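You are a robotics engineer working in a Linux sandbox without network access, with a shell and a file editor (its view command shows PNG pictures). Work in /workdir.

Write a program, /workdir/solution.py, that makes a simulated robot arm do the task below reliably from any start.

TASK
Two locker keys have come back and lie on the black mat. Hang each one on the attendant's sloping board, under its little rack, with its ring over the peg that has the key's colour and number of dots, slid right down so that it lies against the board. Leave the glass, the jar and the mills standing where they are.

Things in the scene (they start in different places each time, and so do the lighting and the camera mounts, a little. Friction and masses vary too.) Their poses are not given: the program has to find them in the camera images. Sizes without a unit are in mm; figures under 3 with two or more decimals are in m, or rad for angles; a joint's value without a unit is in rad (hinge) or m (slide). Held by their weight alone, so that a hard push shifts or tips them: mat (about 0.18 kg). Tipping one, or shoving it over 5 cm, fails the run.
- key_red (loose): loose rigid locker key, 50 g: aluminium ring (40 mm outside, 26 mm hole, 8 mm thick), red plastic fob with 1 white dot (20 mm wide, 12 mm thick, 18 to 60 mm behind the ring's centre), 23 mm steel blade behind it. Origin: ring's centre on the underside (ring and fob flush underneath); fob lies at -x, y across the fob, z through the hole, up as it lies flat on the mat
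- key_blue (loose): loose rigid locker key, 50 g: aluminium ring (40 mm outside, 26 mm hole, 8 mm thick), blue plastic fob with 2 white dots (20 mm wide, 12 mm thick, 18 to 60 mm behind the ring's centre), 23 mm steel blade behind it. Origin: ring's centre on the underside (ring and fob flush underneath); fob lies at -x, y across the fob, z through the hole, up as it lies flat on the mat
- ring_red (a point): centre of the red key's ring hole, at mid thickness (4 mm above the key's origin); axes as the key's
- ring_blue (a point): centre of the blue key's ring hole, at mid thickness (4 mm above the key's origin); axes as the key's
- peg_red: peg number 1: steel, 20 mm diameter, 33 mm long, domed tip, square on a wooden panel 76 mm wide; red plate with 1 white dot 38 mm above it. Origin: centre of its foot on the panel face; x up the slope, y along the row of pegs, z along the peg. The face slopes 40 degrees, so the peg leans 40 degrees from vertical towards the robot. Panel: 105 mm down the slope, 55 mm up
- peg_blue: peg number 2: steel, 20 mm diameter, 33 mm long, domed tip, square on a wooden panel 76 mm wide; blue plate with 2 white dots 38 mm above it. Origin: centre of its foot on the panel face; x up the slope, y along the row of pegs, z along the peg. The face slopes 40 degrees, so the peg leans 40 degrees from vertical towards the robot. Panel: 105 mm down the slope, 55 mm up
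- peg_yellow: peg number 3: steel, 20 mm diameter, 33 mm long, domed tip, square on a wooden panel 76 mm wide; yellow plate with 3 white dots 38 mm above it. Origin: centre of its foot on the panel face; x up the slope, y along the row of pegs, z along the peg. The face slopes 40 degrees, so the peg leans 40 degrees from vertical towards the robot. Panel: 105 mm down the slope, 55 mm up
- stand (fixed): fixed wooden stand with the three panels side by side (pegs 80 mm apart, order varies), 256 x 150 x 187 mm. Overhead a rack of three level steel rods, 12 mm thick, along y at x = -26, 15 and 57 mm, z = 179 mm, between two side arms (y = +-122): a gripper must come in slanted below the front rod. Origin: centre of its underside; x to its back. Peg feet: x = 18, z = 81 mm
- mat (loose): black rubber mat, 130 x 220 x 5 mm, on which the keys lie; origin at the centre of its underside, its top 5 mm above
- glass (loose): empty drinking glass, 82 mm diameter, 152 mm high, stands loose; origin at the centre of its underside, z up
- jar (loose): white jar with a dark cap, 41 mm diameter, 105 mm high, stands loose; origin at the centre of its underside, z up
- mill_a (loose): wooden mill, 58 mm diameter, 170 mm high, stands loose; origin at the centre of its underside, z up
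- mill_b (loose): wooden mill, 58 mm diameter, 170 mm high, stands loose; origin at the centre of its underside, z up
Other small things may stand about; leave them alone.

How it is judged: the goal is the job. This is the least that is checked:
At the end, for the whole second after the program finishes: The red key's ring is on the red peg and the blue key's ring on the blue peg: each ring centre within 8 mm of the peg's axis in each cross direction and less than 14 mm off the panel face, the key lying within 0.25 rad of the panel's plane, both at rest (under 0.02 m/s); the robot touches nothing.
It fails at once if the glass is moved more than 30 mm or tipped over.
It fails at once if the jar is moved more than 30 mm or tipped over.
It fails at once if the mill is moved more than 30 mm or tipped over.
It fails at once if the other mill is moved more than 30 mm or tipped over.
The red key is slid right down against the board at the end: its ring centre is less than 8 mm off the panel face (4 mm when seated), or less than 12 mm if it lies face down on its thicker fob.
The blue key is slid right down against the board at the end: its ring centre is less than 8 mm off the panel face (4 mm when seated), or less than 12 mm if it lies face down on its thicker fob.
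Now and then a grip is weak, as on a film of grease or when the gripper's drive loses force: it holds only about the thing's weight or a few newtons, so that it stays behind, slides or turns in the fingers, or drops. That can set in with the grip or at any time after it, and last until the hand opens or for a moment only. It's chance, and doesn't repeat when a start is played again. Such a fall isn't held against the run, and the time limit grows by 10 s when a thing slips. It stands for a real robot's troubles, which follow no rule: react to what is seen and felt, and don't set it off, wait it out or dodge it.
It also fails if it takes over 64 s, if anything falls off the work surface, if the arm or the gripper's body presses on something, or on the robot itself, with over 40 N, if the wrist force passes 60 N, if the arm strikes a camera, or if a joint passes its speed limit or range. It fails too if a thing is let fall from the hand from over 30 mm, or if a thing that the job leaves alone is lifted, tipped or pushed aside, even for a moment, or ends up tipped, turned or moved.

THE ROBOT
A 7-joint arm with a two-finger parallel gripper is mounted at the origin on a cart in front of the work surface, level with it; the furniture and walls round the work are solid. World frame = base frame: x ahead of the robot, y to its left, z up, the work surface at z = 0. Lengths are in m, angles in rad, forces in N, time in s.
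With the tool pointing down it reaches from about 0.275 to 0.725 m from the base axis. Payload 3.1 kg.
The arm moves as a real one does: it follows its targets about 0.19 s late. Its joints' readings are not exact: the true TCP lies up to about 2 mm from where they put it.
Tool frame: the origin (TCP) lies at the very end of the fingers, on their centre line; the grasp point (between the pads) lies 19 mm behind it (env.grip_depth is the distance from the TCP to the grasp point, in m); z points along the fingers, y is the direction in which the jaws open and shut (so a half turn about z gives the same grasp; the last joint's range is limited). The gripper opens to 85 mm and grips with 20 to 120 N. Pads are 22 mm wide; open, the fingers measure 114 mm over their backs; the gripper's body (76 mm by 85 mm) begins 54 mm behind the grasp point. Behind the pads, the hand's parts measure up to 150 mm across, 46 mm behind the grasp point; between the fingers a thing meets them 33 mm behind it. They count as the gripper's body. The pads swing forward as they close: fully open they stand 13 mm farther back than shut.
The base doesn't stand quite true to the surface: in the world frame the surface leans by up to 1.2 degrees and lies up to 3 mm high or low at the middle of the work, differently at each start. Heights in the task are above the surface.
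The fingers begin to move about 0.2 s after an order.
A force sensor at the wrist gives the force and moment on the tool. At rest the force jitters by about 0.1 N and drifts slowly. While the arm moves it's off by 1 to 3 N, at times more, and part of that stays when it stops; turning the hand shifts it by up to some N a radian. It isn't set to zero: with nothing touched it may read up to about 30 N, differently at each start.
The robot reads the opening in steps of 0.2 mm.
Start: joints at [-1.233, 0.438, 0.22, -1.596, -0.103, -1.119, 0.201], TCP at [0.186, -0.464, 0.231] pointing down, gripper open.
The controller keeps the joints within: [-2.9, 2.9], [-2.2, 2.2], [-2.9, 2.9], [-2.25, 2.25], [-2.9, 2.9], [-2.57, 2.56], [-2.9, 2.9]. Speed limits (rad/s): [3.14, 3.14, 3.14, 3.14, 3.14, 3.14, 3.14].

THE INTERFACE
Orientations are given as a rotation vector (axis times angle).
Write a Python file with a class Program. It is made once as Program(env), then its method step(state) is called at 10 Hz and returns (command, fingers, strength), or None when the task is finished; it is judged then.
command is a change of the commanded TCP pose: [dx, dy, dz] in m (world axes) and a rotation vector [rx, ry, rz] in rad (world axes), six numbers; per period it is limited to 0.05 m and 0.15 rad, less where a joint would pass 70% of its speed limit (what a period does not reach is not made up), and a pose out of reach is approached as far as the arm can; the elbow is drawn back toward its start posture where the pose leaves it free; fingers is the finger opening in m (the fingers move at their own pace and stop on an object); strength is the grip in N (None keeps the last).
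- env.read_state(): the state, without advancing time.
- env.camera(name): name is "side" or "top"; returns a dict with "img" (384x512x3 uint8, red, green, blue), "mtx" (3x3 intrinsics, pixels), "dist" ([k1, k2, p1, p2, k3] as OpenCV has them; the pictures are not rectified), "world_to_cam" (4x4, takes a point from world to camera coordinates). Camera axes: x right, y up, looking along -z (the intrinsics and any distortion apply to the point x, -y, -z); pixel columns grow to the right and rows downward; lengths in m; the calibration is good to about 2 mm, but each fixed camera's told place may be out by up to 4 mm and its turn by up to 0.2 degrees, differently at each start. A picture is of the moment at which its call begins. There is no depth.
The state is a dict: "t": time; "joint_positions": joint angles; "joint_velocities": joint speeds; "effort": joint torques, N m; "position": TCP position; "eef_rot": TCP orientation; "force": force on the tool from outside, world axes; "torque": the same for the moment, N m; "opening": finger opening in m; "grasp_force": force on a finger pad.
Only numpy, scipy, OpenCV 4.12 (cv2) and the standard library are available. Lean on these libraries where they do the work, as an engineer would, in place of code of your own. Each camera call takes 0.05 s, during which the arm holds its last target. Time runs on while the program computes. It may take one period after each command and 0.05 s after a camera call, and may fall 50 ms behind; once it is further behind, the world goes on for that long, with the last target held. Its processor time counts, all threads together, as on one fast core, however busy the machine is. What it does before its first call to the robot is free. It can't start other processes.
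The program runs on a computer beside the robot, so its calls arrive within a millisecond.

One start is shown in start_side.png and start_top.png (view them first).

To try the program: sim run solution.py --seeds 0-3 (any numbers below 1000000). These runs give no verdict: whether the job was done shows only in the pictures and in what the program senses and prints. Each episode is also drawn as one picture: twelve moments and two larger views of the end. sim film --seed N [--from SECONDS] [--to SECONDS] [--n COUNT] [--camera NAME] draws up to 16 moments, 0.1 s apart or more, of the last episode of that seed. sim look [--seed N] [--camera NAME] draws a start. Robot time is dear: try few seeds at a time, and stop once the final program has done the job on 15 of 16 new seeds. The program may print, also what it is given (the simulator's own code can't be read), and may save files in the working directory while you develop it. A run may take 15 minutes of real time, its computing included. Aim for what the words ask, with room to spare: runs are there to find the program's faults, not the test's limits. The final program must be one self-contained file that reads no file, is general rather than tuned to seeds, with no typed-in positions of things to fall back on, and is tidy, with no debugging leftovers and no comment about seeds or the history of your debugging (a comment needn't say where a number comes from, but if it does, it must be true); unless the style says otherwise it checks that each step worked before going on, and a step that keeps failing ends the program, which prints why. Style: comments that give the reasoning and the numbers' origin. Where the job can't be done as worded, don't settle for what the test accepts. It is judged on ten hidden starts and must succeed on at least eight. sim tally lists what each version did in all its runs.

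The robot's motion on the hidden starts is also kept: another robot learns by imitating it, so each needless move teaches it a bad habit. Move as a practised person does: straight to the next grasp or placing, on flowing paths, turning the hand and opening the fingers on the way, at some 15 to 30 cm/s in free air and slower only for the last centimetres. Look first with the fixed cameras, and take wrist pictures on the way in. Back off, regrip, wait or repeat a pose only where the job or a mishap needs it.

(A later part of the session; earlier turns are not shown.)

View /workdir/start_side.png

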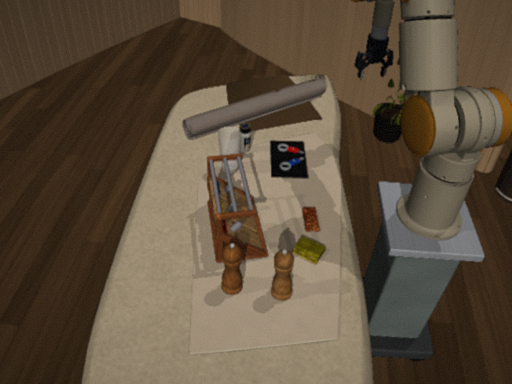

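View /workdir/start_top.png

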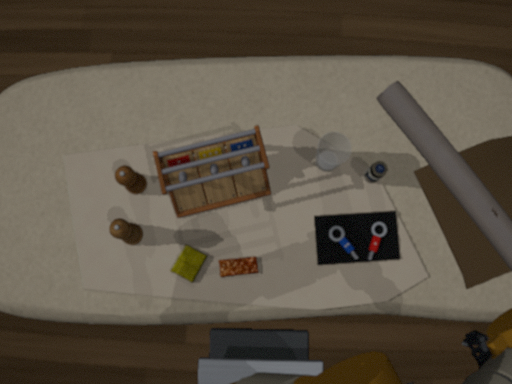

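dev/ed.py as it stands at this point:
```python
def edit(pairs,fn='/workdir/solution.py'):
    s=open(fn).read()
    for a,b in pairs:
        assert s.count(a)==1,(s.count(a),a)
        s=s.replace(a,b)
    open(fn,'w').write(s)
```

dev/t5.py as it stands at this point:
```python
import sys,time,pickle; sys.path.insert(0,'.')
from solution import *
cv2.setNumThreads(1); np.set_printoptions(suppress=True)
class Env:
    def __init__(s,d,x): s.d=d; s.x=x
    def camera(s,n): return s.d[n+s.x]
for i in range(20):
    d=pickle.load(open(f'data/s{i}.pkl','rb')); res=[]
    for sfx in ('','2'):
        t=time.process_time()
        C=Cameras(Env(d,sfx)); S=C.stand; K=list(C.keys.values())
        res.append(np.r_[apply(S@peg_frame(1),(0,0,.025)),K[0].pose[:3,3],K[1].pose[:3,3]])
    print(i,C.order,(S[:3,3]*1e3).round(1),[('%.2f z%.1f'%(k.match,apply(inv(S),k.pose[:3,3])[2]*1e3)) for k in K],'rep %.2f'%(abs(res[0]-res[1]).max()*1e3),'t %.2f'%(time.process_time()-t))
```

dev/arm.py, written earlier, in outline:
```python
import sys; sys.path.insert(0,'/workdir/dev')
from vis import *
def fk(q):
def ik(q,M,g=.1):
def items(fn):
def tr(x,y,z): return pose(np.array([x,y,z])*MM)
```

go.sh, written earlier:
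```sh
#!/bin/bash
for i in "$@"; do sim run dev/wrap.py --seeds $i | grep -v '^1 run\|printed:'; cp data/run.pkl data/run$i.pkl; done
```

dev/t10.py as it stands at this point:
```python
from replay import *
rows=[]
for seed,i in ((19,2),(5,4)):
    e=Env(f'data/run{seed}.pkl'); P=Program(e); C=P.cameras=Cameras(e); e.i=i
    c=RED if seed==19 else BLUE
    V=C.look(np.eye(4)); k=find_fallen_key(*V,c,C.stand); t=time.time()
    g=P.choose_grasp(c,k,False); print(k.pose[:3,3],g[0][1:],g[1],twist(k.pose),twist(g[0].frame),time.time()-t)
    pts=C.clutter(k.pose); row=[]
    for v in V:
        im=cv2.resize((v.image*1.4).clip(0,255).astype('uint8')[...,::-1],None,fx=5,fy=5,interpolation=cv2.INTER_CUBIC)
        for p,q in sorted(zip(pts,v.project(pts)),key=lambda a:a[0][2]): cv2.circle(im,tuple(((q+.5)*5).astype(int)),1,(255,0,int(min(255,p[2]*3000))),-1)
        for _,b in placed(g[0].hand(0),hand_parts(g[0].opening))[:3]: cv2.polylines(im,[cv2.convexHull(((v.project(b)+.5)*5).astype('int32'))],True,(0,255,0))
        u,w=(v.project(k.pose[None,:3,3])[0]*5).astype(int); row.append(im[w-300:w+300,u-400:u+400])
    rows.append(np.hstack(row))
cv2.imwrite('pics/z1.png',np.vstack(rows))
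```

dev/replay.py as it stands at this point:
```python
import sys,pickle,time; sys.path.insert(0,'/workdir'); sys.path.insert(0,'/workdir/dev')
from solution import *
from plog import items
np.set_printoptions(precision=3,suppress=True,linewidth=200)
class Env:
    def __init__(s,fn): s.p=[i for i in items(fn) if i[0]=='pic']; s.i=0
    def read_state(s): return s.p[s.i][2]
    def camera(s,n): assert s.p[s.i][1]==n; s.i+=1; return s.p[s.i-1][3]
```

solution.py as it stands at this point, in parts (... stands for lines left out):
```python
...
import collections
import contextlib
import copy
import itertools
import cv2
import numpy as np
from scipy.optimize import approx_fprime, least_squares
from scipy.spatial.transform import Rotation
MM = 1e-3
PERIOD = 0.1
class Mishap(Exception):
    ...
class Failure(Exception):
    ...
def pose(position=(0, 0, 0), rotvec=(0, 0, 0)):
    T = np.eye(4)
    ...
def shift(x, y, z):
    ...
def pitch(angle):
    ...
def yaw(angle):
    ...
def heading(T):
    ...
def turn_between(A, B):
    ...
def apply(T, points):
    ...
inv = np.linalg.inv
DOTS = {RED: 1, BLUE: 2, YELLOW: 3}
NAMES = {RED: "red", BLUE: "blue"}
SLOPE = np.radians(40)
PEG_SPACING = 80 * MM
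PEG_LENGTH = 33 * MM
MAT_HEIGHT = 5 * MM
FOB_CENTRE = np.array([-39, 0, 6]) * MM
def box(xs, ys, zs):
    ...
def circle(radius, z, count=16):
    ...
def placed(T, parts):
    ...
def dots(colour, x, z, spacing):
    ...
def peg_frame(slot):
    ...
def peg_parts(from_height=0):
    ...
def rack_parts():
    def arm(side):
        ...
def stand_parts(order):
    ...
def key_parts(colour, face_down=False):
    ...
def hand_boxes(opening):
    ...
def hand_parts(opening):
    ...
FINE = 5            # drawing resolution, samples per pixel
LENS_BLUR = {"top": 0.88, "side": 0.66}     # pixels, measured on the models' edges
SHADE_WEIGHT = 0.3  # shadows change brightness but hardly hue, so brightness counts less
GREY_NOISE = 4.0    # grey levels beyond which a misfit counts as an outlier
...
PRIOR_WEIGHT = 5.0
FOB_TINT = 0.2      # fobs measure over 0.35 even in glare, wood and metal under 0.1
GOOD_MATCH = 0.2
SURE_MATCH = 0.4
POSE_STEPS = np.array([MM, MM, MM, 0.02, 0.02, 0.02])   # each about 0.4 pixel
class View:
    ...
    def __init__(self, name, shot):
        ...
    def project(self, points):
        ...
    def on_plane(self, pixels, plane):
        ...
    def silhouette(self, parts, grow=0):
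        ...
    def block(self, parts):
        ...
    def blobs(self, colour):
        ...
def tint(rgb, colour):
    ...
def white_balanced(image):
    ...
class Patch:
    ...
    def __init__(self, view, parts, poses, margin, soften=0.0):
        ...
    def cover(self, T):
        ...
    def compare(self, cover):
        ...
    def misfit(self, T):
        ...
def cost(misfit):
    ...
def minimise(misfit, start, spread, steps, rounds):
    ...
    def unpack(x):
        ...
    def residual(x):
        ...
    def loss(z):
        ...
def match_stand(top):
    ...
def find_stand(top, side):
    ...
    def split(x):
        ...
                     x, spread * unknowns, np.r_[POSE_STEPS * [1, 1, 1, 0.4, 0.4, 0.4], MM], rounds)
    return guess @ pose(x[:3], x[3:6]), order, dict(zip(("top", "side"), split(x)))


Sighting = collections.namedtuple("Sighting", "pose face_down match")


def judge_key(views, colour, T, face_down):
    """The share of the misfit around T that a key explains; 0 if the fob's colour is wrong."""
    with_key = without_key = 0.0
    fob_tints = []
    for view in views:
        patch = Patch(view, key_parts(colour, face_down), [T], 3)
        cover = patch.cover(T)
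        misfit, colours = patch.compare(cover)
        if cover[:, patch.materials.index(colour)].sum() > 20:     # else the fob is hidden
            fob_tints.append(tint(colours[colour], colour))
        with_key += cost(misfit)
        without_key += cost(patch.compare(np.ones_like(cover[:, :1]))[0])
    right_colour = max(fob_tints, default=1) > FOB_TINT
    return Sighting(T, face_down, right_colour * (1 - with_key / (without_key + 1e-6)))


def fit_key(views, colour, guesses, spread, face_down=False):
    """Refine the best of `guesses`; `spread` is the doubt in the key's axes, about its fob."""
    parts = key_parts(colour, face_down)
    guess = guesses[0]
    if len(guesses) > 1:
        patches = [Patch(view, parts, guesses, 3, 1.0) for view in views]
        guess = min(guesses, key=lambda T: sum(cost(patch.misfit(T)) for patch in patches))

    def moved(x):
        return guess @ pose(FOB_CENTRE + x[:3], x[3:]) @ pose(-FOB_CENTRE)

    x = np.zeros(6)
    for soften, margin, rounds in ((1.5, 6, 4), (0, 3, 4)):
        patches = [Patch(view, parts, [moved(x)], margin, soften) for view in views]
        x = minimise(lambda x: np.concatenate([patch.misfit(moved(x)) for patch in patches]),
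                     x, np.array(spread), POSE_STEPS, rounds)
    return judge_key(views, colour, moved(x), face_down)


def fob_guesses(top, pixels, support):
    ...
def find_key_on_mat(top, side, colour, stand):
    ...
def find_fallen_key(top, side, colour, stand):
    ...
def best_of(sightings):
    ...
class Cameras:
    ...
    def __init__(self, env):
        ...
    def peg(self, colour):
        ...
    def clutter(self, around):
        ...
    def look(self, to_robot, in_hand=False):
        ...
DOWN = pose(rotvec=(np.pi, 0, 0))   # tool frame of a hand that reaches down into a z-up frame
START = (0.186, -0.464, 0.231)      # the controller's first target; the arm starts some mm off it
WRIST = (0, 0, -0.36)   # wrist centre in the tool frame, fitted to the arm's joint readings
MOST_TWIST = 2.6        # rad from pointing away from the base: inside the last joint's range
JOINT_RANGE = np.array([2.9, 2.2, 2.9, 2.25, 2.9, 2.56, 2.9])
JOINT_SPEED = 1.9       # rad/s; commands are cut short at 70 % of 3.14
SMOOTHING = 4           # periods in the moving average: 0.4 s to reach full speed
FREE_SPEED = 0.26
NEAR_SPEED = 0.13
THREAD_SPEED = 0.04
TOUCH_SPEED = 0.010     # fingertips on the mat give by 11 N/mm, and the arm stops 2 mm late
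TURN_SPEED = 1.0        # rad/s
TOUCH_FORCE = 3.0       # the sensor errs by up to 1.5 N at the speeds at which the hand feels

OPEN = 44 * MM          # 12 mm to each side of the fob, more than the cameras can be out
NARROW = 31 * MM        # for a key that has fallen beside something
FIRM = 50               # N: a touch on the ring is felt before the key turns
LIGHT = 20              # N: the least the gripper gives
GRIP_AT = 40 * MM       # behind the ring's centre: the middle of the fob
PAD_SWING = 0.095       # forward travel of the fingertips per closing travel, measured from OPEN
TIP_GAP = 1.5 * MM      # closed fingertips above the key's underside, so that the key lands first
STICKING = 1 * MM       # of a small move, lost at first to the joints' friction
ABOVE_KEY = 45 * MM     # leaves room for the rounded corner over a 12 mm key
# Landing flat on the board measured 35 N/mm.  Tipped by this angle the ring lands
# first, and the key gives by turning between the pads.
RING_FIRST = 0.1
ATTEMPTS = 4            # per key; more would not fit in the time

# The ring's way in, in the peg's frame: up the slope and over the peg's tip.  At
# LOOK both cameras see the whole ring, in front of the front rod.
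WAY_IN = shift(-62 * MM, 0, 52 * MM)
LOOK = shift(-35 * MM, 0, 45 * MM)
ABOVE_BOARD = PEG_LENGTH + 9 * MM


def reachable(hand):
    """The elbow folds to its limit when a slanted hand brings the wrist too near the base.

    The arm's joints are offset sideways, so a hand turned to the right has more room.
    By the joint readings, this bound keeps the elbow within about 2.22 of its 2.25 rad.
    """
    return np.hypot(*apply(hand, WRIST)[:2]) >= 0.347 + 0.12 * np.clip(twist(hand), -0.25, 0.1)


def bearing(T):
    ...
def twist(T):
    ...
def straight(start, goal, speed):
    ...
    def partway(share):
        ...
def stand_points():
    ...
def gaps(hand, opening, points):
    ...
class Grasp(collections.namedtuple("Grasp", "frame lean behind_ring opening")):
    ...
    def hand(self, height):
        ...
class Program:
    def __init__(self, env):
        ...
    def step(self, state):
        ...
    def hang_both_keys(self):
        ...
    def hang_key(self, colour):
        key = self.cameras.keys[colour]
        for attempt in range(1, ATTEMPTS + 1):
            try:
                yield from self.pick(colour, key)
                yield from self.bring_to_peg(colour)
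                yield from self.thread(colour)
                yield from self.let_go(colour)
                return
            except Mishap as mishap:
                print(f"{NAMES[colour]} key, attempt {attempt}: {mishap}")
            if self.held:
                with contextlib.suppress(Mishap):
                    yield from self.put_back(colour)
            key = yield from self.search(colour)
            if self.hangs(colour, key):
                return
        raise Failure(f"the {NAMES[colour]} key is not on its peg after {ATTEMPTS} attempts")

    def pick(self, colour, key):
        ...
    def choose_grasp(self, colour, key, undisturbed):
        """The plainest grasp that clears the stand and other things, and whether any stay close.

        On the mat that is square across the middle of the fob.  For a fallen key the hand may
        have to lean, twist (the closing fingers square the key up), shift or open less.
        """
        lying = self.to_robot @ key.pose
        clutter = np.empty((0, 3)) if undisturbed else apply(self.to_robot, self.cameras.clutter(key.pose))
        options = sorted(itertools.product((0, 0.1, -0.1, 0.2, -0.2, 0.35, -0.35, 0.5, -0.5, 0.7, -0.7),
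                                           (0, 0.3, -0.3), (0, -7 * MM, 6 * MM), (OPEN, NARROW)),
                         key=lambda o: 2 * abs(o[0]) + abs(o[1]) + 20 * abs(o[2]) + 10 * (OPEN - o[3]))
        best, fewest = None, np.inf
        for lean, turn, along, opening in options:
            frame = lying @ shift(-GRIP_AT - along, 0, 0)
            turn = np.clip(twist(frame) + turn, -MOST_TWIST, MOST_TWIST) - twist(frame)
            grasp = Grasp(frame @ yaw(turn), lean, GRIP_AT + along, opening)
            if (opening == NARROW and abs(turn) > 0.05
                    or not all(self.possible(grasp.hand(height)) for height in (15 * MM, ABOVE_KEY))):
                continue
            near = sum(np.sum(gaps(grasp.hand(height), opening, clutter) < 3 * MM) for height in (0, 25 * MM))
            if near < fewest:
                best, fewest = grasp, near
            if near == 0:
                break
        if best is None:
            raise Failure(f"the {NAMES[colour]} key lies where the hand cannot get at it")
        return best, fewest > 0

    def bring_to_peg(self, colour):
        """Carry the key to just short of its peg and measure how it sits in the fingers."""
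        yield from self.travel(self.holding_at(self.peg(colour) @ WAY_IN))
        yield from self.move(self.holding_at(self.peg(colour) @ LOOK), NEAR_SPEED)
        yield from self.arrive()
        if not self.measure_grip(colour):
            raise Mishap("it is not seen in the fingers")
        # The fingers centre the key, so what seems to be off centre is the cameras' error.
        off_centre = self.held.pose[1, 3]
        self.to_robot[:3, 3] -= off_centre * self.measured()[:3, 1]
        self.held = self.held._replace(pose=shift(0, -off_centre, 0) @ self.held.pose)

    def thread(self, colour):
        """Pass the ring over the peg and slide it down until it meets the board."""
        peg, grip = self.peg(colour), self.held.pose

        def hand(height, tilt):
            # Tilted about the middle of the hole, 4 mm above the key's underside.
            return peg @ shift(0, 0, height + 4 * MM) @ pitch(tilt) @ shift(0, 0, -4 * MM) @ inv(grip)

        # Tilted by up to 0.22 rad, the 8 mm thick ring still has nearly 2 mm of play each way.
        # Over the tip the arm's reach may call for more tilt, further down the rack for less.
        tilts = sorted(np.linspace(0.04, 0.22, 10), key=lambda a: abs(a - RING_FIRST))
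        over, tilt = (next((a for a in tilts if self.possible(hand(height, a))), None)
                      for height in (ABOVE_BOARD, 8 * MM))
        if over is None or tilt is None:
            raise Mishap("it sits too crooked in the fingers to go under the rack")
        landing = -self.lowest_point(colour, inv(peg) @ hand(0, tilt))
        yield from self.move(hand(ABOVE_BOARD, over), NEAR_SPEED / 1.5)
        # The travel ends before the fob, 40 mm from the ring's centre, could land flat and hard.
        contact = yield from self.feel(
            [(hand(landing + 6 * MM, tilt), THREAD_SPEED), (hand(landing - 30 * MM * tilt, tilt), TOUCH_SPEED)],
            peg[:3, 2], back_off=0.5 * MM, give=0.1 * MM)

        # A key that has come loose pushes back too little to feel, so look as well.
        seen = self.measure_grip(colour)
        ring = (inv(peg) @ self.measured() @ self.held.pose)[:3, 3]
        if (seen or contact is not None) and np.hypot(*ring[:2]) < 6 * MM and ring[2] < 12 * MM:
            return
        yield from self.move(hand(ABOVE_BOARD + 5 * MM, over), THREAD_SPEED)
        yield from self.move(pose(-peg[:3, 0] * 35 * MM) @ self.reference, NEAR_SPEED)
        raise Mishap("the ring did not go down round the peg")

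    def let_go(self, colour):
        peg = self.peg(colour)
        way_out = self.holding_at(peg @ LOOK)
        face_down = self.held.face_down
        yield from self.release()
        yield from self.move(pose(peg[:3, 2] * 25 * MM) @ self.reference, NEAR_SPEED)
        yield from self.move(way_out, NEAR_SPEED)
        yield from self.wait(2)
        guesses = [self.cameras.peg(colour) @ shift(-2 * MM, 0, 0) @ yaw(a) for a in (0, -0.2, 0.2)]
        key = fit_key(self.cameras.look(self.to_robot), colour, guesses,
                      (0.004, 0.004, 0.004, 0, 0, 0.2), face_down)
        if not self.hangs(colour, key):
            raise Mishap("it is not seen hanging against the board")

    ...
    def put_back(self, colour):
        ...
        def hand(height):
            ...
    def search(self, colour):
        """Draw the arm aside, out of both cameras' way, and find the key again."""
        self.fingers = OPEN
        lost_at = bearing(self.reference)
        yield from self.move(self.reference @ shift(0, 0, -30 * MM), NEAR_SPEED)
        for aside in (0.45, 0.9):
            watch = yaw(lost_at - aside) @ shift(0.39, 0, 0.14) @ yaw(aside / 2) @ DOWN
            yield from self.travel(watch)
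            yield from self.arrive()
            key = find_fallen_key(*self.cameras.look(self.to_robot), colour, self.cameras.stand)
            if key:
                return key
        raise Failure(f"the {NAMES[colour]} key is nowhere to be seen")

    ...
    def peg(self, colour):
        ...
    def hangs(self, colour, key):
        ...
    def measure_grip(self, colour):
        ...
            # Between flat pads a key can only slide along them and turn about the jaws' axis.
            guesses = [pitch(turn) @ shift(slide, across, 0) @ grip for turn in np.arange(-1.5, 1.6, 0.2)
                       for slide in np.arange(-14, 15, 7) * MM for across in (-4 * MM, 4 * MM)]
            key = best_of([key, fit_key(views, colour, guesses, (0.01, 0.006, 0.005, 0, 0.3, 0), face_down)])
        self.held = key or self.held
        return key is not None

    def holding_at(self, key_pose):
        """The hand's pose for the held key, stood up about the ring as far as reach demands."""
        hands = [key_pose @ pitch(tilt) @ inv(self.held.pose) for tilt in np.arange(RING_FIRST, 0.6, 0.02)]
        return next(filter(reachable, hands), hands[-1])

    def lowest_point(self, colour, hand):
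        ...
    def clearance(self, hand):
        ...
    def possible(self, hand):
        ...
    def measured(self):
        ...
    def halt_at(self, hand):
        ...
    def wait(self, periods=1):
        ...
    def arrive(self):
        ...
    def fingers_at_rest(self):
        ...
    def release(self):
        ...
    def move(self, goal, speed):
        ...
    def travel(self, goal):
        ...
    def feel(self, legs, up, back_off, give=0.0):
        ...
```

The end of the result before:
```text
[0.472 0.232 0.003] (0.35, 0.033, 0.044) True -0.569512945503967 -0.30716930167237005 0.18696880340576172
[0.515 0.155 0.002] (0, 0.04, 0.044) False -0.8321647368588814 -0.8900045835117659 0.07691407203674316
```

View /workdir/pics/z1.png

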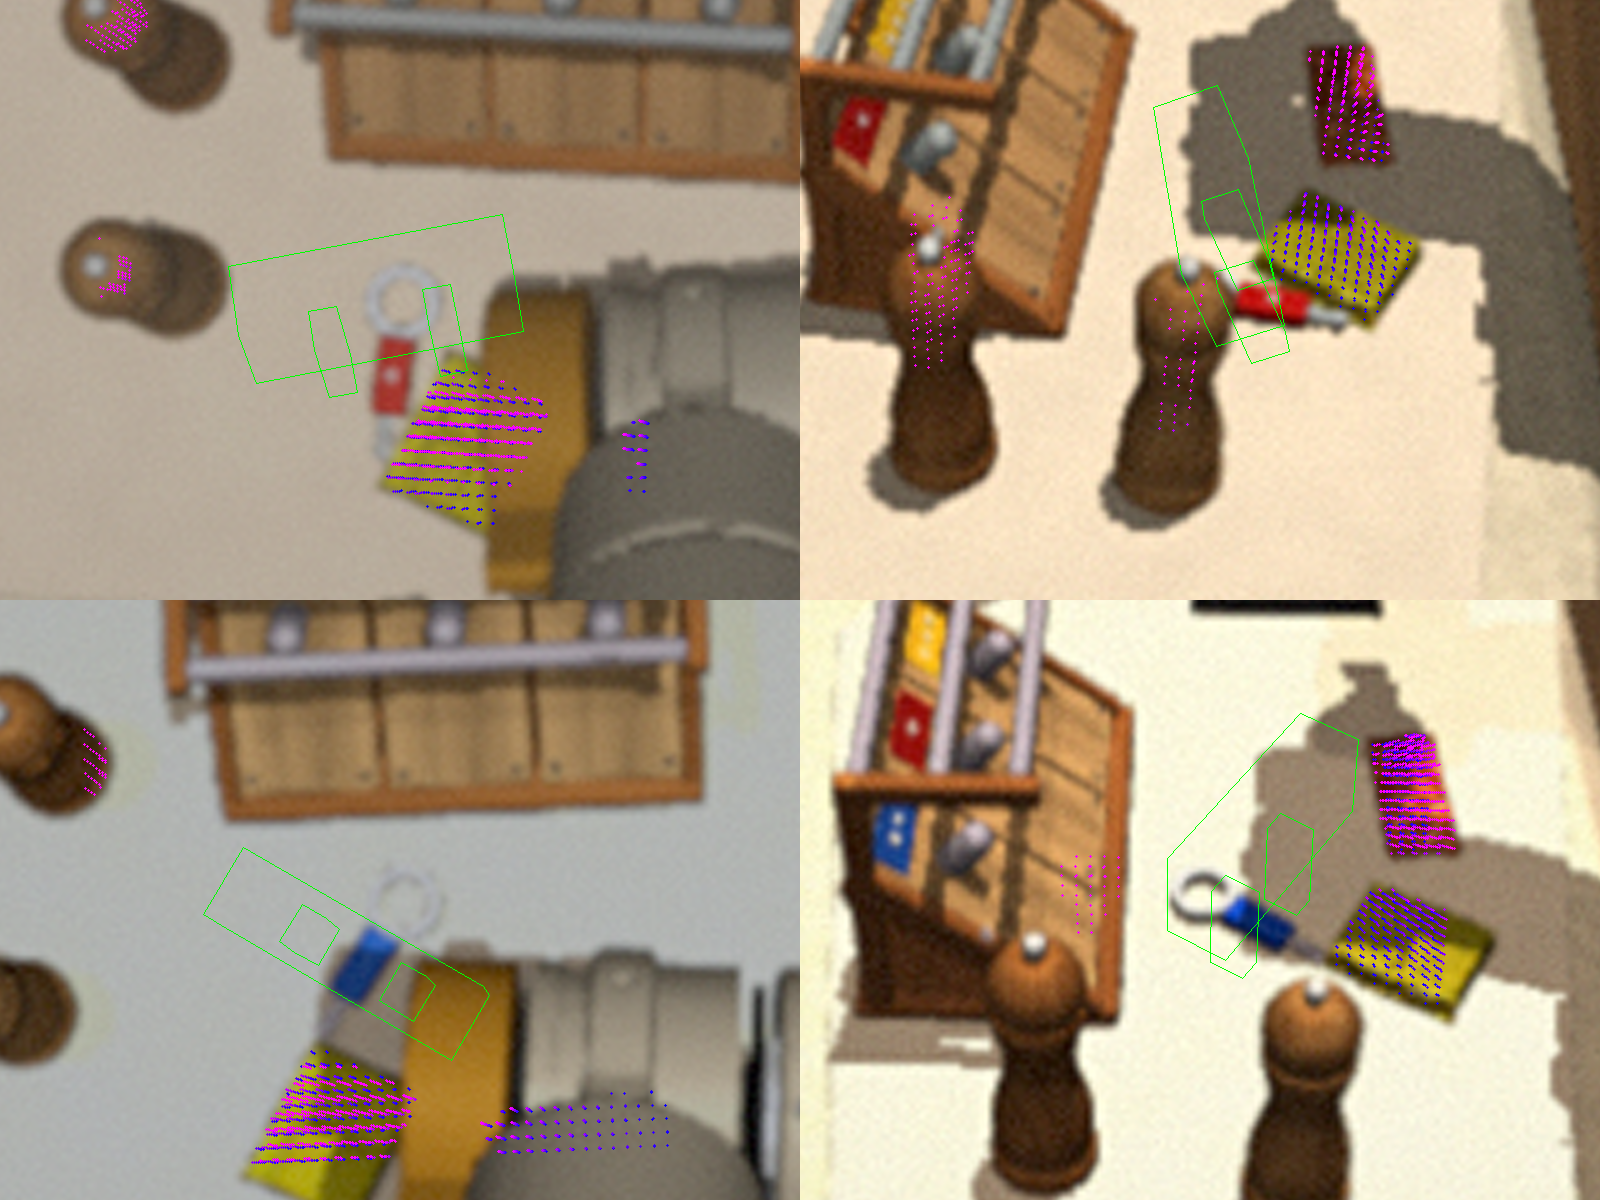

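```bash
cd /workdir; python3 - <<'EOF'
import sys; sys.path.insert(0,'dev')
from ed import edit
s=open('solution.py').read()
a=s.index('def judge_key'); b=s.index('def fit_key')
s=s[:a]+'''def judge_key(views, colour, T, face_down):
    """The share of the misfit around T that a key explains, if the fitted colours are right."""
    with_key = without_key = 0.0
    tints = {colour: [], WHITE: []}
    for view in views:
        patch = Patch(view, key_parts(colour, face_down), [T], 3)
        cover = patch.cover(T)
        misfit, colours = patch.compare(cover)
        with_key += cost(misfit)
        without_key += cost(patch.compare(np.ones_like(cover[:, :1]))[0])
        areas = dict(zip(patch.materials, cover.sum(axis=0)))
        for material, enough in ((colour, 20), (WHITE, 4)):     # pixels; else it is hidden
            if areas.get(material, 0) > enough:
                tints[material].append(tint(colours[material], colour))
    match = 1 - with_key / (without_key + 1e-6)
    if max(tints[colour], default=1) < FOB_TINT:
        match = 0
    elif min(tints[WHITE], default=0) > FOB_TINT:
        match *= 0.8    # no dots after all, so the same key face down should win
    return Sighting(T, face_down, match)


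'''+s[b:]
open('solution.py','w').write(s)
edit([("for aside in (0.45, 0.9):","for aside in (0.6, 1.0):")])
EOF
cat > dev/t11.py <<'EOF'
from replay import *
for seed,i,c in ((19,2,RED),(5,4,BLUE),(18,2,BLUE),(13,2,RED),(16,4,RED),(4,2,RED)):
    e=Env(f'data/run{seed}.pkl'); C=Cameras(e); e.i=i
    k=find_fallen_key(*C.look(np.eye(4)),c,C.stand); print(seed,k.face_down,k.match,apply(inv(C.stand),k.pose[:3,3]),Rotation.from_matrix((inv(C.stand)@k.pose)[:3,:3]).as_euler('xyz'))
EOF
OMP_NUM_THREADS=1 python3 dev/t11.py; OMP_NUM_THREADS=1 python3 dev/t5.py | cut -c1-80 | awk '{print $(NF-7),$(NF-6),$(NF-5),$(NF-4)}' | tr '\n' ';'
cat > dev/kinsim.py <<'EOF'
import sys; sys.path.insert(0,'/workdir/dev'); sys.path.insert(0,'/workdir')
import arm, numpy as np, solution as S, itertools
from solution import *
np.set_printoptions(precision=3,suppress=True,linewidth=200)
def run(sx,sy,yw,order,keys,dx):
    class Cam(Cameras):
        def __init__(s,env): s.stand=shift(sx,sy,0)@yaw(yw); s.order=order; s.keys={c:Sighting(shift(k[0],k[1],.005)@yaw(k[2]),False,1) for c,k in zip(NAMES,keys)}
        def look(s,*a,**k): return None
    S.Cameras=Cam; S.fit_key=lambda v,c,g,*a:Sighting(g[0],False,1)
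    class P(Program):
        def measure_grip(s,c):
            if not getattr(s,'m%d'%c,0): s.held=s.held._replace(pose=s.held.pose@shift(dx,0,0)); setattr(s,'m%d'%c,1)
            return True
        def feel(s,legs,up,**k):
            if len(legs)==1: legs=[(pose(up*(s.height_doubt+.004))@legs[0][0],.02)]
            yield from super().feel(legs,up,**k)
    p=P(None); q=arm.Q0.copy(); T=arm.fk(q)[0]; op=.044; out=[]; hist=[]
    while 1:
        st=dict(position=T[:3,3],eef_rot=Rotation.from_matrix(T[:3,:3]).as_rotvec(),force=np.zeros(3),opening=op,joint_positions=q*0,joint_velocities=q*0)
        r=p.step(st)
        if r is None: break
        op=max(r[1],.0185); T=p.command; q2=arm.ik(q,T,.06); v=abs(q2-q).max()*10; q=q2
        g=p.job; names=[]
        while g is not None and getattr(g,'gi_frame',None): names.append(g.gi_frame.f_code.co_name); g=g.gi_yieldfrom
        loc=inv(p.cameras.stand)@T; rack=gaps(loc,op,p.obstacles[p.obstacles[:,2]>.15]).min()
        trav=names[3] in('travel',) or names[2]=='bring_to_peg'
        kc=1
        if p.held and (trav or names[2:4]==['thread','move']):
            kp=apply(inv(loc@p.held.pose),p.obstacles); kc=np.linalg.norm(np.maximum(np.maximum(np.array([-.083,-.02,0])-kp,kp-[.02,.02,.012]),0),axis=1).min()
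        out.append((q[3],v,rack,gaps(loc,op,p.obstacles).min() if trav else 1,kc,'/'.join(names[2:4])))
    A=np.array([o[:5] for o in out]); i=A[:,0].argmin()
    print('%.3f %.3f %4.0f'%(sx,sy,np.degrees(yw)),order,'dx %2.0f'%(dx*1e3),'q4 %.2f %-20s v %.2f rack %.0f travel %.0f key %.0f n %d'%(A[i,0],out[i][5],A[:,1].max(),*(A[:,2:].min(0)*1e3),len(A)))
rng=np.random.default_rng(1)
for sx,sy,yw in itertools.product((.582,.655),(.068,.145),(-7,6,20)):
    for order in ((RED,YELLOW,BLUE),(YELLOW,RED,BLUE))[:2 if sx<.6 else 1]:
        keys=[(rng.uniform(.46,.53),y,rng.uniform(-.8,.8)) for y in rng.permutation([-.15,-.31])]
        run(sx,sy,np.radians(yw),order,keys,rng.choice([-.006,.004]))
EOF
echo; OMP_NUM_THREADS=1 python3 dev/kinsim.py
```

```text
19 False 0.7970712044058398 [-0.148  0.082  0.001] [ 0.099  0.04  -0.043]
5 True 0.5229724680554624 [-0.121  0.034  0.001] [-0.006  0.009 -0.572]
18 False 0.6910550631503045 [-0.188 -0.202  0.002] [ 0.021 -0.001 -2.774]
13 False 0.7793134192404905 [-0.136 -0.338  0.006] [-0.021  0.026  0.633]
16 False 0.8784927024296505 [-0.172 -0.261  0.007] [ 0.004  0.    -0.557]
4 False 0.7040949955175596 [-0.106 -0.084  0.001] [-0.007  0.006 -0.04 ]
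['0.90 z4.1', '0.90 z5.0'];['0.90 z9.6', '0.79 z8.4'];['0.90 z2.9', '0.88 z1.6'];['0.85 z7.6', '0.82 z6.7'];['0.88 z8.4', '0.87 z8.1'];['0.85 z7.0', '0.86 z9.1'];['0.90 z5.2', '0.87 z5.1'];['0.87 z8.4', '0.87 z8.4'];['0.89 z10.1', '0.87 z10.8'];['0.84 z3.3', '0.87 z5.0'];['0.86 z8.1', '0.91 z7.7'];['0.89 z4.9', '0.89 z4.5'];['0.83 z9.1', '0.85 z10.2'];['0.81 z6.3', '0.90 z7.6'];['0.88 z7.9', '0.88 z8.8'];['0.84 z6.0', '0.88 z7.2'];['0.90 z7.6', '0.87 z8.0'];['0.81 z6.8', '0.89 z7.8'];['0.82 z7.6', '0.89 z8.8'];['0.90 z9.5', '0.88 z9.2'];
Traceback (most recent call last):
  File "/workdir/dev/kinsim.py", line 37, in <module>
    run(sx,sy,np.radians(yw),order,keys,rng.choice([-.006,.004]))
    ~~~^^^^^^^^^^^^^^^^^^^^^^^^^^^^^^^^^^^^^^^^^^^^^^^^^^^^^^^^^^
  File "/workdir/dev/kinsim.py", line 26, in run
    trav=names[3] in('travel',) or names[2]=='bring_to_peg'
         ~~~~~^^^
IndexError: list index out of range
```

```bash
cd /workdir; sed -i "s/^        loc=inv/        names+=['']*4\n        loc=inv/" dev/kinsim.py;  OMP_NUM_THREADS=1 python3 dev/kinsim.py
```

```text
0.582 0.068   -7 (1, 3, 2) dx  4 q4 -2.19 bring_to_peg/move    v 1.39 rack 6 travel 12 key 7 n 179
0.582 0.068   -7 (3, 1, 2) dx -6 q4 -2.24 bring_to_peg/travel  v 1.90 rack 4 travel 19 key 9 n 194
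0.582 0.068    6 (1, 3, 2) dx  4 q4 -2.19 bring_to_peg/travel  v 1.08 rack 12 travel 38 key 7 n 178
0.582 0.068    6 (3, 1, 2) dx -6 q4 -2.20 pick/travel          v 1.14 rack 4 travel 43 key 8 n 192
0.582 0.068   20 (1, 3, 2) dx  4 q4 -2.31 /                    v 1.10 rack 6 travel 33 key 6 n 186
0.582 0.068   20 (3, 1, 2) dx  4 q4 -2.23 let_go/move          v 0.91 rack 6 travel 33 key 6 n 192
0.582 0.145   -7 (1, 3, 2) dx  4 q4 -2.19 pick/travel          v 1.27 rack 12 travel 36 key 9 n 202
0.582 0.145   -7 (3, 1, 2) dx  4 q4 -2.16 bring_to_peg/travel  v 1.22 rack 12 travel 34 key 9 n 194
0.582 0.145    6 (1, 3, 2) dx  4 q4 -2.22 bring_to_peg/travel  v 1.08 rack 12 travel 41 key 8 n 192
0.582 0.145    6 (3, 1, 2) dx  4 q4 -2.21 pick/travel          v 1.18 rack 12 travel 48 key 9 n 202
0.582 0.145   20 (1, 3, 2) dx  4 q4 -2.24 bring_to_peg/arrive  v 0.88 rack 12 travel 42 key 8 n 185
0.582 0.145   20 (3, 1, 2) dx -6 q4 -2.21 pick/travel          v 1.03 rack 4 travel 40 key 9 n 201
0.655 0.068   -7 (1, 3, 2) dx -6 q4 -2.10 bring_to_peg/travel  v 1.17 rack 4 travel 43 key 9 n 196
0.655 0.068    6 (1, 3, 2) dx -6 q4 -2.13 bring_to_peg/move    v 1.05 rack 4 travel 44 key 9 n 195
0.655 0.068   20 (1, 3, 2) dx -6 q4 -2.18 bring_to_peg/travel  v 1.01 rack 4 travel 45 key 9 n 182
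0.655 0.145   -7 (1, 3, 2) dx -6 q4 -2.05 pick/travel          v 1.20 rack 4 travel 38 key 9 n 206
0.655 0.145    6 (1, 3, 2) dx  4 q4 -2.10 pick/travel          v 1.01 rack 12 travel 48 key 9 n 202
0.655 0.145   20 (1, 3, 2) dx -6 q4 -2.14 bring_to_peg/travel  v 0.82 rack 4 travel 44 key 9 n 195
```

```bash
cd /workdir; python3 - <<'EOF'
import sys; sys.path.insert(0,'dev')
from ed import edit
edit([
("def reachable(hand):","def reachable(hand, spare=0.0):"),
(">= 0.347 + 0.12 * np.clip(twist(hand), -0.25, 0.1)",">= 0.347 + 0.12 * np.clip(twist(hand), -0.25, 0.2) + spare"),
("def holding_at(self, key_pose):","def holding_at(self, key_pose, spare=0.0):"),
("        return next(filter(reachable, hands), hands[-1])","        return next((hand for hand in hands if reachable(hand, spare)), hands[-1])"),
("self.holding_at(self.peg(colour) @ WAY_IN))","self.holding_at(self.peg(colour) @ WAY_IN, SPARE_REACH))"),
("way_out = self.holding_at(peg @ LOOK)","way_out = self.holding_at(peg @ WAY_OUT, SPARE_REACH)"),
("ABOVE_BOARD = PEG","WAY_OUT = shift(-45 * MM, 0, 45 * MM)\nSPARE_REACH = 15 * MM   # a straight leg to or from the stand bends the elbow more than its ends do\nABOVE_BOARD = PEG"),
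("GRIP_AT = 40 * MM       # behind the ring's centre: the middle of the fob","GRIP_AT = 42 * MM       # behind the ring's centre: just past mid-fob, for room under the rack"),
('''        tilts = sorted(np.linspace(0.04, 0.22, 10), key=lambda a: abs(a - RING_FIRST))
        over, tilt = (next((a for a in tilts if self.possible(hand(height, a))), None)
                      for height in (ABOVE_BOARD, 8 * MM))
''','''        def best_tilt(height):
            tilts = sorted(np.linspace(0.06, 0.22, 9), key=lambda a: abs(a - RING_FIRST))
            return max((a for a in tilts if self.possible(hand(height, a))), default=None,
                       key=lambda a: min(self.clearance(hand(height, a)), 10 * MM))

        over, tilt = best_tilt(ABOVE_BOARD), best_tilt(12 * MM)
'''),
("(0, -7 * MM, 6 * MM)","(0, -9 * MM, 5 * MM)"),
])
EOF
OMP_NUM_THREADS=1 python3 dev/kinsim.py
```

```text
0.582 0.068   -7 (1, 3, 2) dx  4 q4 -2.18 bring_to_peg/arrive  v 1.39 rack 5 travel 13 key 7 n 180
0.582 0.068   -7 (3, 1, 2) dx -6 q4 -2.24 bring_to_peg/travel  v 1.90 rack 8 travel 19 key 9 n 194
0.582 0.068    6 (1, 3, 2) dx  4 q4 -2.16 bring_to_peg/travel  v 1.03 rack 12 travel 38 key 6 n 179
0.582 0.068    6 (3, 1, 2) dx -6 q4 -2.17 bring_to_peg/travel  v 1.09 rack 8 travel 47 key 8 n 193
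blue key, attempt 1: it sits too crooked in the fingers to go under the rack
Traceback (most recent call last):
  File "/workdir/dev/kinsim.py", line 38, in <module>
    run(sx,sy,np.radians(yw),order,keys,rng.choice([-.006,.004]))
    ~~~^^^^^^^^^^^^^^^^^^^^^^^^^^^^^^^^^^^^^^^^^^^^^^^^^^^^^^^^^^
  File "/workdir/dev/kinsim.py", line 20, in run
    r=p.step(st)
  File "/workdir/solution.py", line 639, in step
    next(self.job)
    ~~~~^^^^^^^^^^
  File "/workdir/solution.py", line 661, in hang_both_keys
    yield from self.hang_key(colour)
  File "/workdir/solution.py", line 678, in hang_key
    key = yield from self.search(colour)
          ^^^^^^^^^^^^^^^^^^^^^^^^^^^^^^
  File "/workdir/solution.py", line 826, in search
    key = find_fallen_key(*self.cameras.look(self.to_robot), colour, self.cameras.stand)
TypeError: Value after * must be an iterable, not NoneType
```

```bash
cd /workdir; wc solution.py; sed -i 's/np.clip(twist(hand), -0.25, 0.2)/np.clip(twist(hand), -0.25, 0.1)/' solution.py; sed -i "s/rack %.0f travel %.0f key %.0f n %d'%(A\[i,0\]/rack %.0f travel %.0f key %.0f n %d'%(A[i,0]/; s/len(A)))$/len(A)),'thread q4 %.2f'%min(o[0] for o in out if o[5].startswith('thread')))/" dev/kinsim.py; OMP_NUM_THREADS=1 python3 dev/kinsim.py | head -12; grep -n '^def \|^class \|^    def ' solution.py | awk -F'[ :(]+' '{print $3}' | sort | uniq -d
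```

```text
  960  5647 44881 solution.py
0.582 0.068   -7 (1, 3, 2) dx  4 q4 -2.18 bring_to_peg/arrive  v 1.39 rack 5 travel 13 key 7 n 180 thread q4 -2.17
0.582 0.068   -7 (3, 1, 2) dx -6 q4 -2.24 bring_to_peg/travel  v 1.90 rack 8 travel 19 key 9 n 194 thread q4 -2.11
0.582 0.068    6 (1, 3, 2) dx  4 q4 -2.17 let_go/move          v 1.04 rack 14 travel 38 key 7 n 178 thread q4 -2.17
0.582 0.068    6 (3, 1, 2) dx -6 q4 -2.17 bring_to_peg/travel  v 1.09 rack 8 travel 47 key 8 n 193 thread q4 -2.16
blue key, attempt 1: it sits too crooked in the fingers to go under the rack
__init__
peg
Traceback (most recent call last):
  File "/workdir/dev/kinsim.py", line 38, in <module>
    run(sx,sy,np.radians(yw),order,keys,rng.choice([-.006,.004]))
    ~~~^^^^^^^^^^^^^^^^^^^^^^^^^^^^^^^^^^^^^^^^^^^^^^^^^^^^^^^^^^
  File "/workdir/dev/kinsim.py", line 20, in run
    r=p.step(st)
  File "/workdir/solution.py", line 639, in step
    next(self.job)
    ~~~~^^^^^^^^^^
  File "/workdir/solution.py", line 661, in hang_both_keys
    yield from self.hang_key(colour)
  File "/workdir/solution.py", line 678, in hang_key
    key = yield from self.search(colour)
          ^^^^^^^^^^^^^^^^^^^^^^^^^^^^^^
  File "/workdir/solution.py", line 826, in search
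    key = find_fallen_key(*self.cameras.look(self.to_robot), colour, self.cameras.stand)
TypeError: Value after * must be an iterable, not NoneType
```

```bash
cd /workdir; python3 - <<'EOF'
import sys; sys.path.insert(0,'dev')
from ed import edit
edit([
('''        def best_tilt(height):
            tilts = sorted(np.linspace(0.06, 0.22, 9), key''','''        def best_tilt(height, most):
            tilts = sorted(np.arange(0.06, most + 0.01, 0.02), key'''),
("best_tilt(ABOVE_BOARD), best_tilt(12 * MM)","best_tilt(ABOVE_BOARD, 0.3), best_tilt(12 * MM, 0.22)"),
])
EOF
OMP_NUM_THREADS=1 python3 dev/kinsim.py | sed -n 5,8p
echo '{"sc":"rev","a":-2.75,"one":1}' > dev/cfg.json; dev/go.sh 18;  echo '{"sc":"board","a":0.0,"one":1}' > dev/cfg.json; dev/go.sh 19; echo '{"sc":"droop","a":-0.35,"one":1}' > dev/cfg.json; dev/go.sh 10; rm dev/cfg.json
```

```text
0.582 0.068   20 (1, 3, 2) dx  4 q4 -2.30 bring_to_peg/arrive  v 1.01 rack 8 travel 34 key 5 n 187 thread q4 -2.30
0.582 0.068   20 (3, 1, 2) dx  4 q4 -2.22 let_go/move          v 0.87 rack 8 travel 34 key 5 n 195 thread q4 -2.22
0.582 0.145   -7 (1, 3, 2) dx  4 q4 -2.21 pick/travel          v 1.29 rack 14 travel 38 key 9 n 201 thread q4 -2.12
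0.582 0.145   -7 (3, 1, 2) dx  4 q4 -2.16 bring_to_peg/travel  v 1.24 rack 14 travel 35 key 9 n 194 thread q4 -1.96
seed 18: ran (27.14 s, 0.74 s of it while the program computed)
  peaks (forces smoothed over 0.04 s; joint_speed as a share of its limit): {'wrist_N': 23.96, 'joint_speed': 0.39}
    4.4 feel left 12.0 shift [ 0.   0.  -3.3]
    blue key, attempt 1: test
    12.6 hangs [-210.1 -282.5   73.6] [-0.27 -0.65 -2.7 ] m=0.73 fd 0
    grasp (0, 0.042, 0.044) False twist -2.69 -2.60 cpu 0.08
    17.2 feel left 8.4 shift [ 0.   0.  -2.2]
    21.5 grip [ 1.1  1.8 -0.5] [ 0.  0. -0.] m=0.73 cpu 0.05 | ring in peg [-39.6   3.8  46.2] [0.   0.1  0.01] True
    24.1 feel left 3.2 shift [-0.1 -1.8 -2.3]
    24.1 grip [-1.6  0.2  0.1] [ 0.  0. -0.] m=0.78 cpu 0.04 | ring in peg [-1.7  0.   1.7] [-0.   0.1 -0. ] True
    25.3 hangs [-2.7 -0.9  0.9] [0. 0. 0.] m=0.82 fd 0
    min q4 -2.14
seed 18 drawn, picture: /workdir/pics/film_51_18.png
seed 19: ran (43.78 s, 1.18 s of it while the program computed)
  peaks (forces smoothed over 0.04 s; joint_speed as a share of its limit): {'wrist_N': 29.05, 'joint_speed': 0.36}
    4.4 feel left 11.1 shift [ 0.  0. -4.]
    red key, attempt 1: test
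    10.4 hangs [-177.1    3.7   43.9] [ 0.07  0.73 -0.03] m=0.81 fd 0
    grasp (0.35, 0.033, 0.044) True twist -0.55 -0.28 cpu 0.20
    17.1 feel left 16.1 shift [ 0.   0.  -3.9]
    red key, attempt 2: the fingers did not close on the fob
    20.1 hangs [-181.6   24.7   49.6] [0.14 0.69 0.05] m=0.76 fd 0
    grasp (0.2, 0.033, 0.044) False twist -0.53 -0.26 cpu 0.14
    23.4 feel left 10.1 shift [ 0.   0.  -3.9]
    25.7 grip [-3.9  3.3 -2.2] [-0.  0.  0.] m=0.69 cpu 0.04 | ring in peg [-40.5   6.7  45.5] [ 0.01  0.1  -0.01] True
    red key, attempt 3: it sits too crooked in the fingers to go under the rack
    29.1 feel left None shift [-0.2 -3.3 -3.9]
    31.3 hangs [-147.6 -386.8   29.6] [0.27 0.66 0.45] m=0.86 fd 0
    grasp (0, 0.042, 0.044) False twist 0.60 0.66 cpu 0.05
    35.0 feel left 7.2 shift [-0.2 -3.3 -3.9]
    38.2 grip [-2.2 -0.6 -0.9] [0. 0. 0.] m=0.78 cpu 0.04 | ring in peg [-41.    2.4  46.6] [ 0.01  0.1  -0.  ] True
    40.8 feel left 3.3 shift [-0.2 -2.6 -3.9]
    40.8 grip [-0.5 -0.7  0.5] [0. 0. 0.] m=0.74 cpu 0.03 | ring in peg [-0.  -0.5  2.3] [-0.    0.08 -0.  ] True
    42.0 hangs [-3.1  0.   1.2] [-0.  0. -0.] m=0.76 fd 0
    min q4 -2.09
seed 19 drawn, picture: /workdir/pics/film_52_19.png
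seed 10: ran (29.14 s, 1.04 s of it while the program computed)
  peaks (forces smoothed over 0.04 s; joint_speed as a share of its limit): {'wrist_N': 36.81, 'joint_speed': 0.68}
    4.2 feel left 10.7 shift [0.  0.  3.2]
    7.2 grip [ -3.6  -0.3 -19.5] [-0.    0.43 -0.  ] m=0.80 cpu 0.35 | ring in peg [-42.3  -0.5  27.6] [ 0.    0.53 -0.  ] True
    8.4 feel left 44.2 shift [0.  0.3 2.9]
    8.4 grip [-1.2 -0.3  0.9] [-0.  0. -0.] m=0.84 cpu 0.03 | ring in peg [-12.    0.6  38.7] [-0.    0.21 -0.  ] True
    red key, attempt 1: the ring did not go down round the peg
    12.7 feel left None shift [0.  0.3 2.9]
    16.3 hangs [-161.9 -317.    36.6] [-0.1   0.71 -0.18] m=0.68 fd 1
    grasp (0, 0.042, 0.044) False twist 0.26 0.28 cpu 0.08
    19.6 feel left 9.9 shift [0.  0.3 2.9]
    23.7 grip [-1.2  0.5 -3.3] [0. 0. 0.] m=0.68 cpu 0.04 | ring in peg [-34.9  -5.7  41.5] [-0.    0.1  -0.01] True
    26.1 feel left 4.3 shift [-0.  -0.1  2.9]
    26.1 grip [ 0.6 -0.1 -1.5] [0. 0. 0.] m=0.65 cpu 0.03 | ring in peg [-2.7 -2.9 -4.2] [-0.    0.11 -0.01] True
    27.3 hangs [-4.1 -1.5 -0.6] [-0.    0.    0.02] m=0.72 fd 1
    min q4 -2.24
seed 10 drawn, picture: /workdir/pics/film_53_10.png
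```

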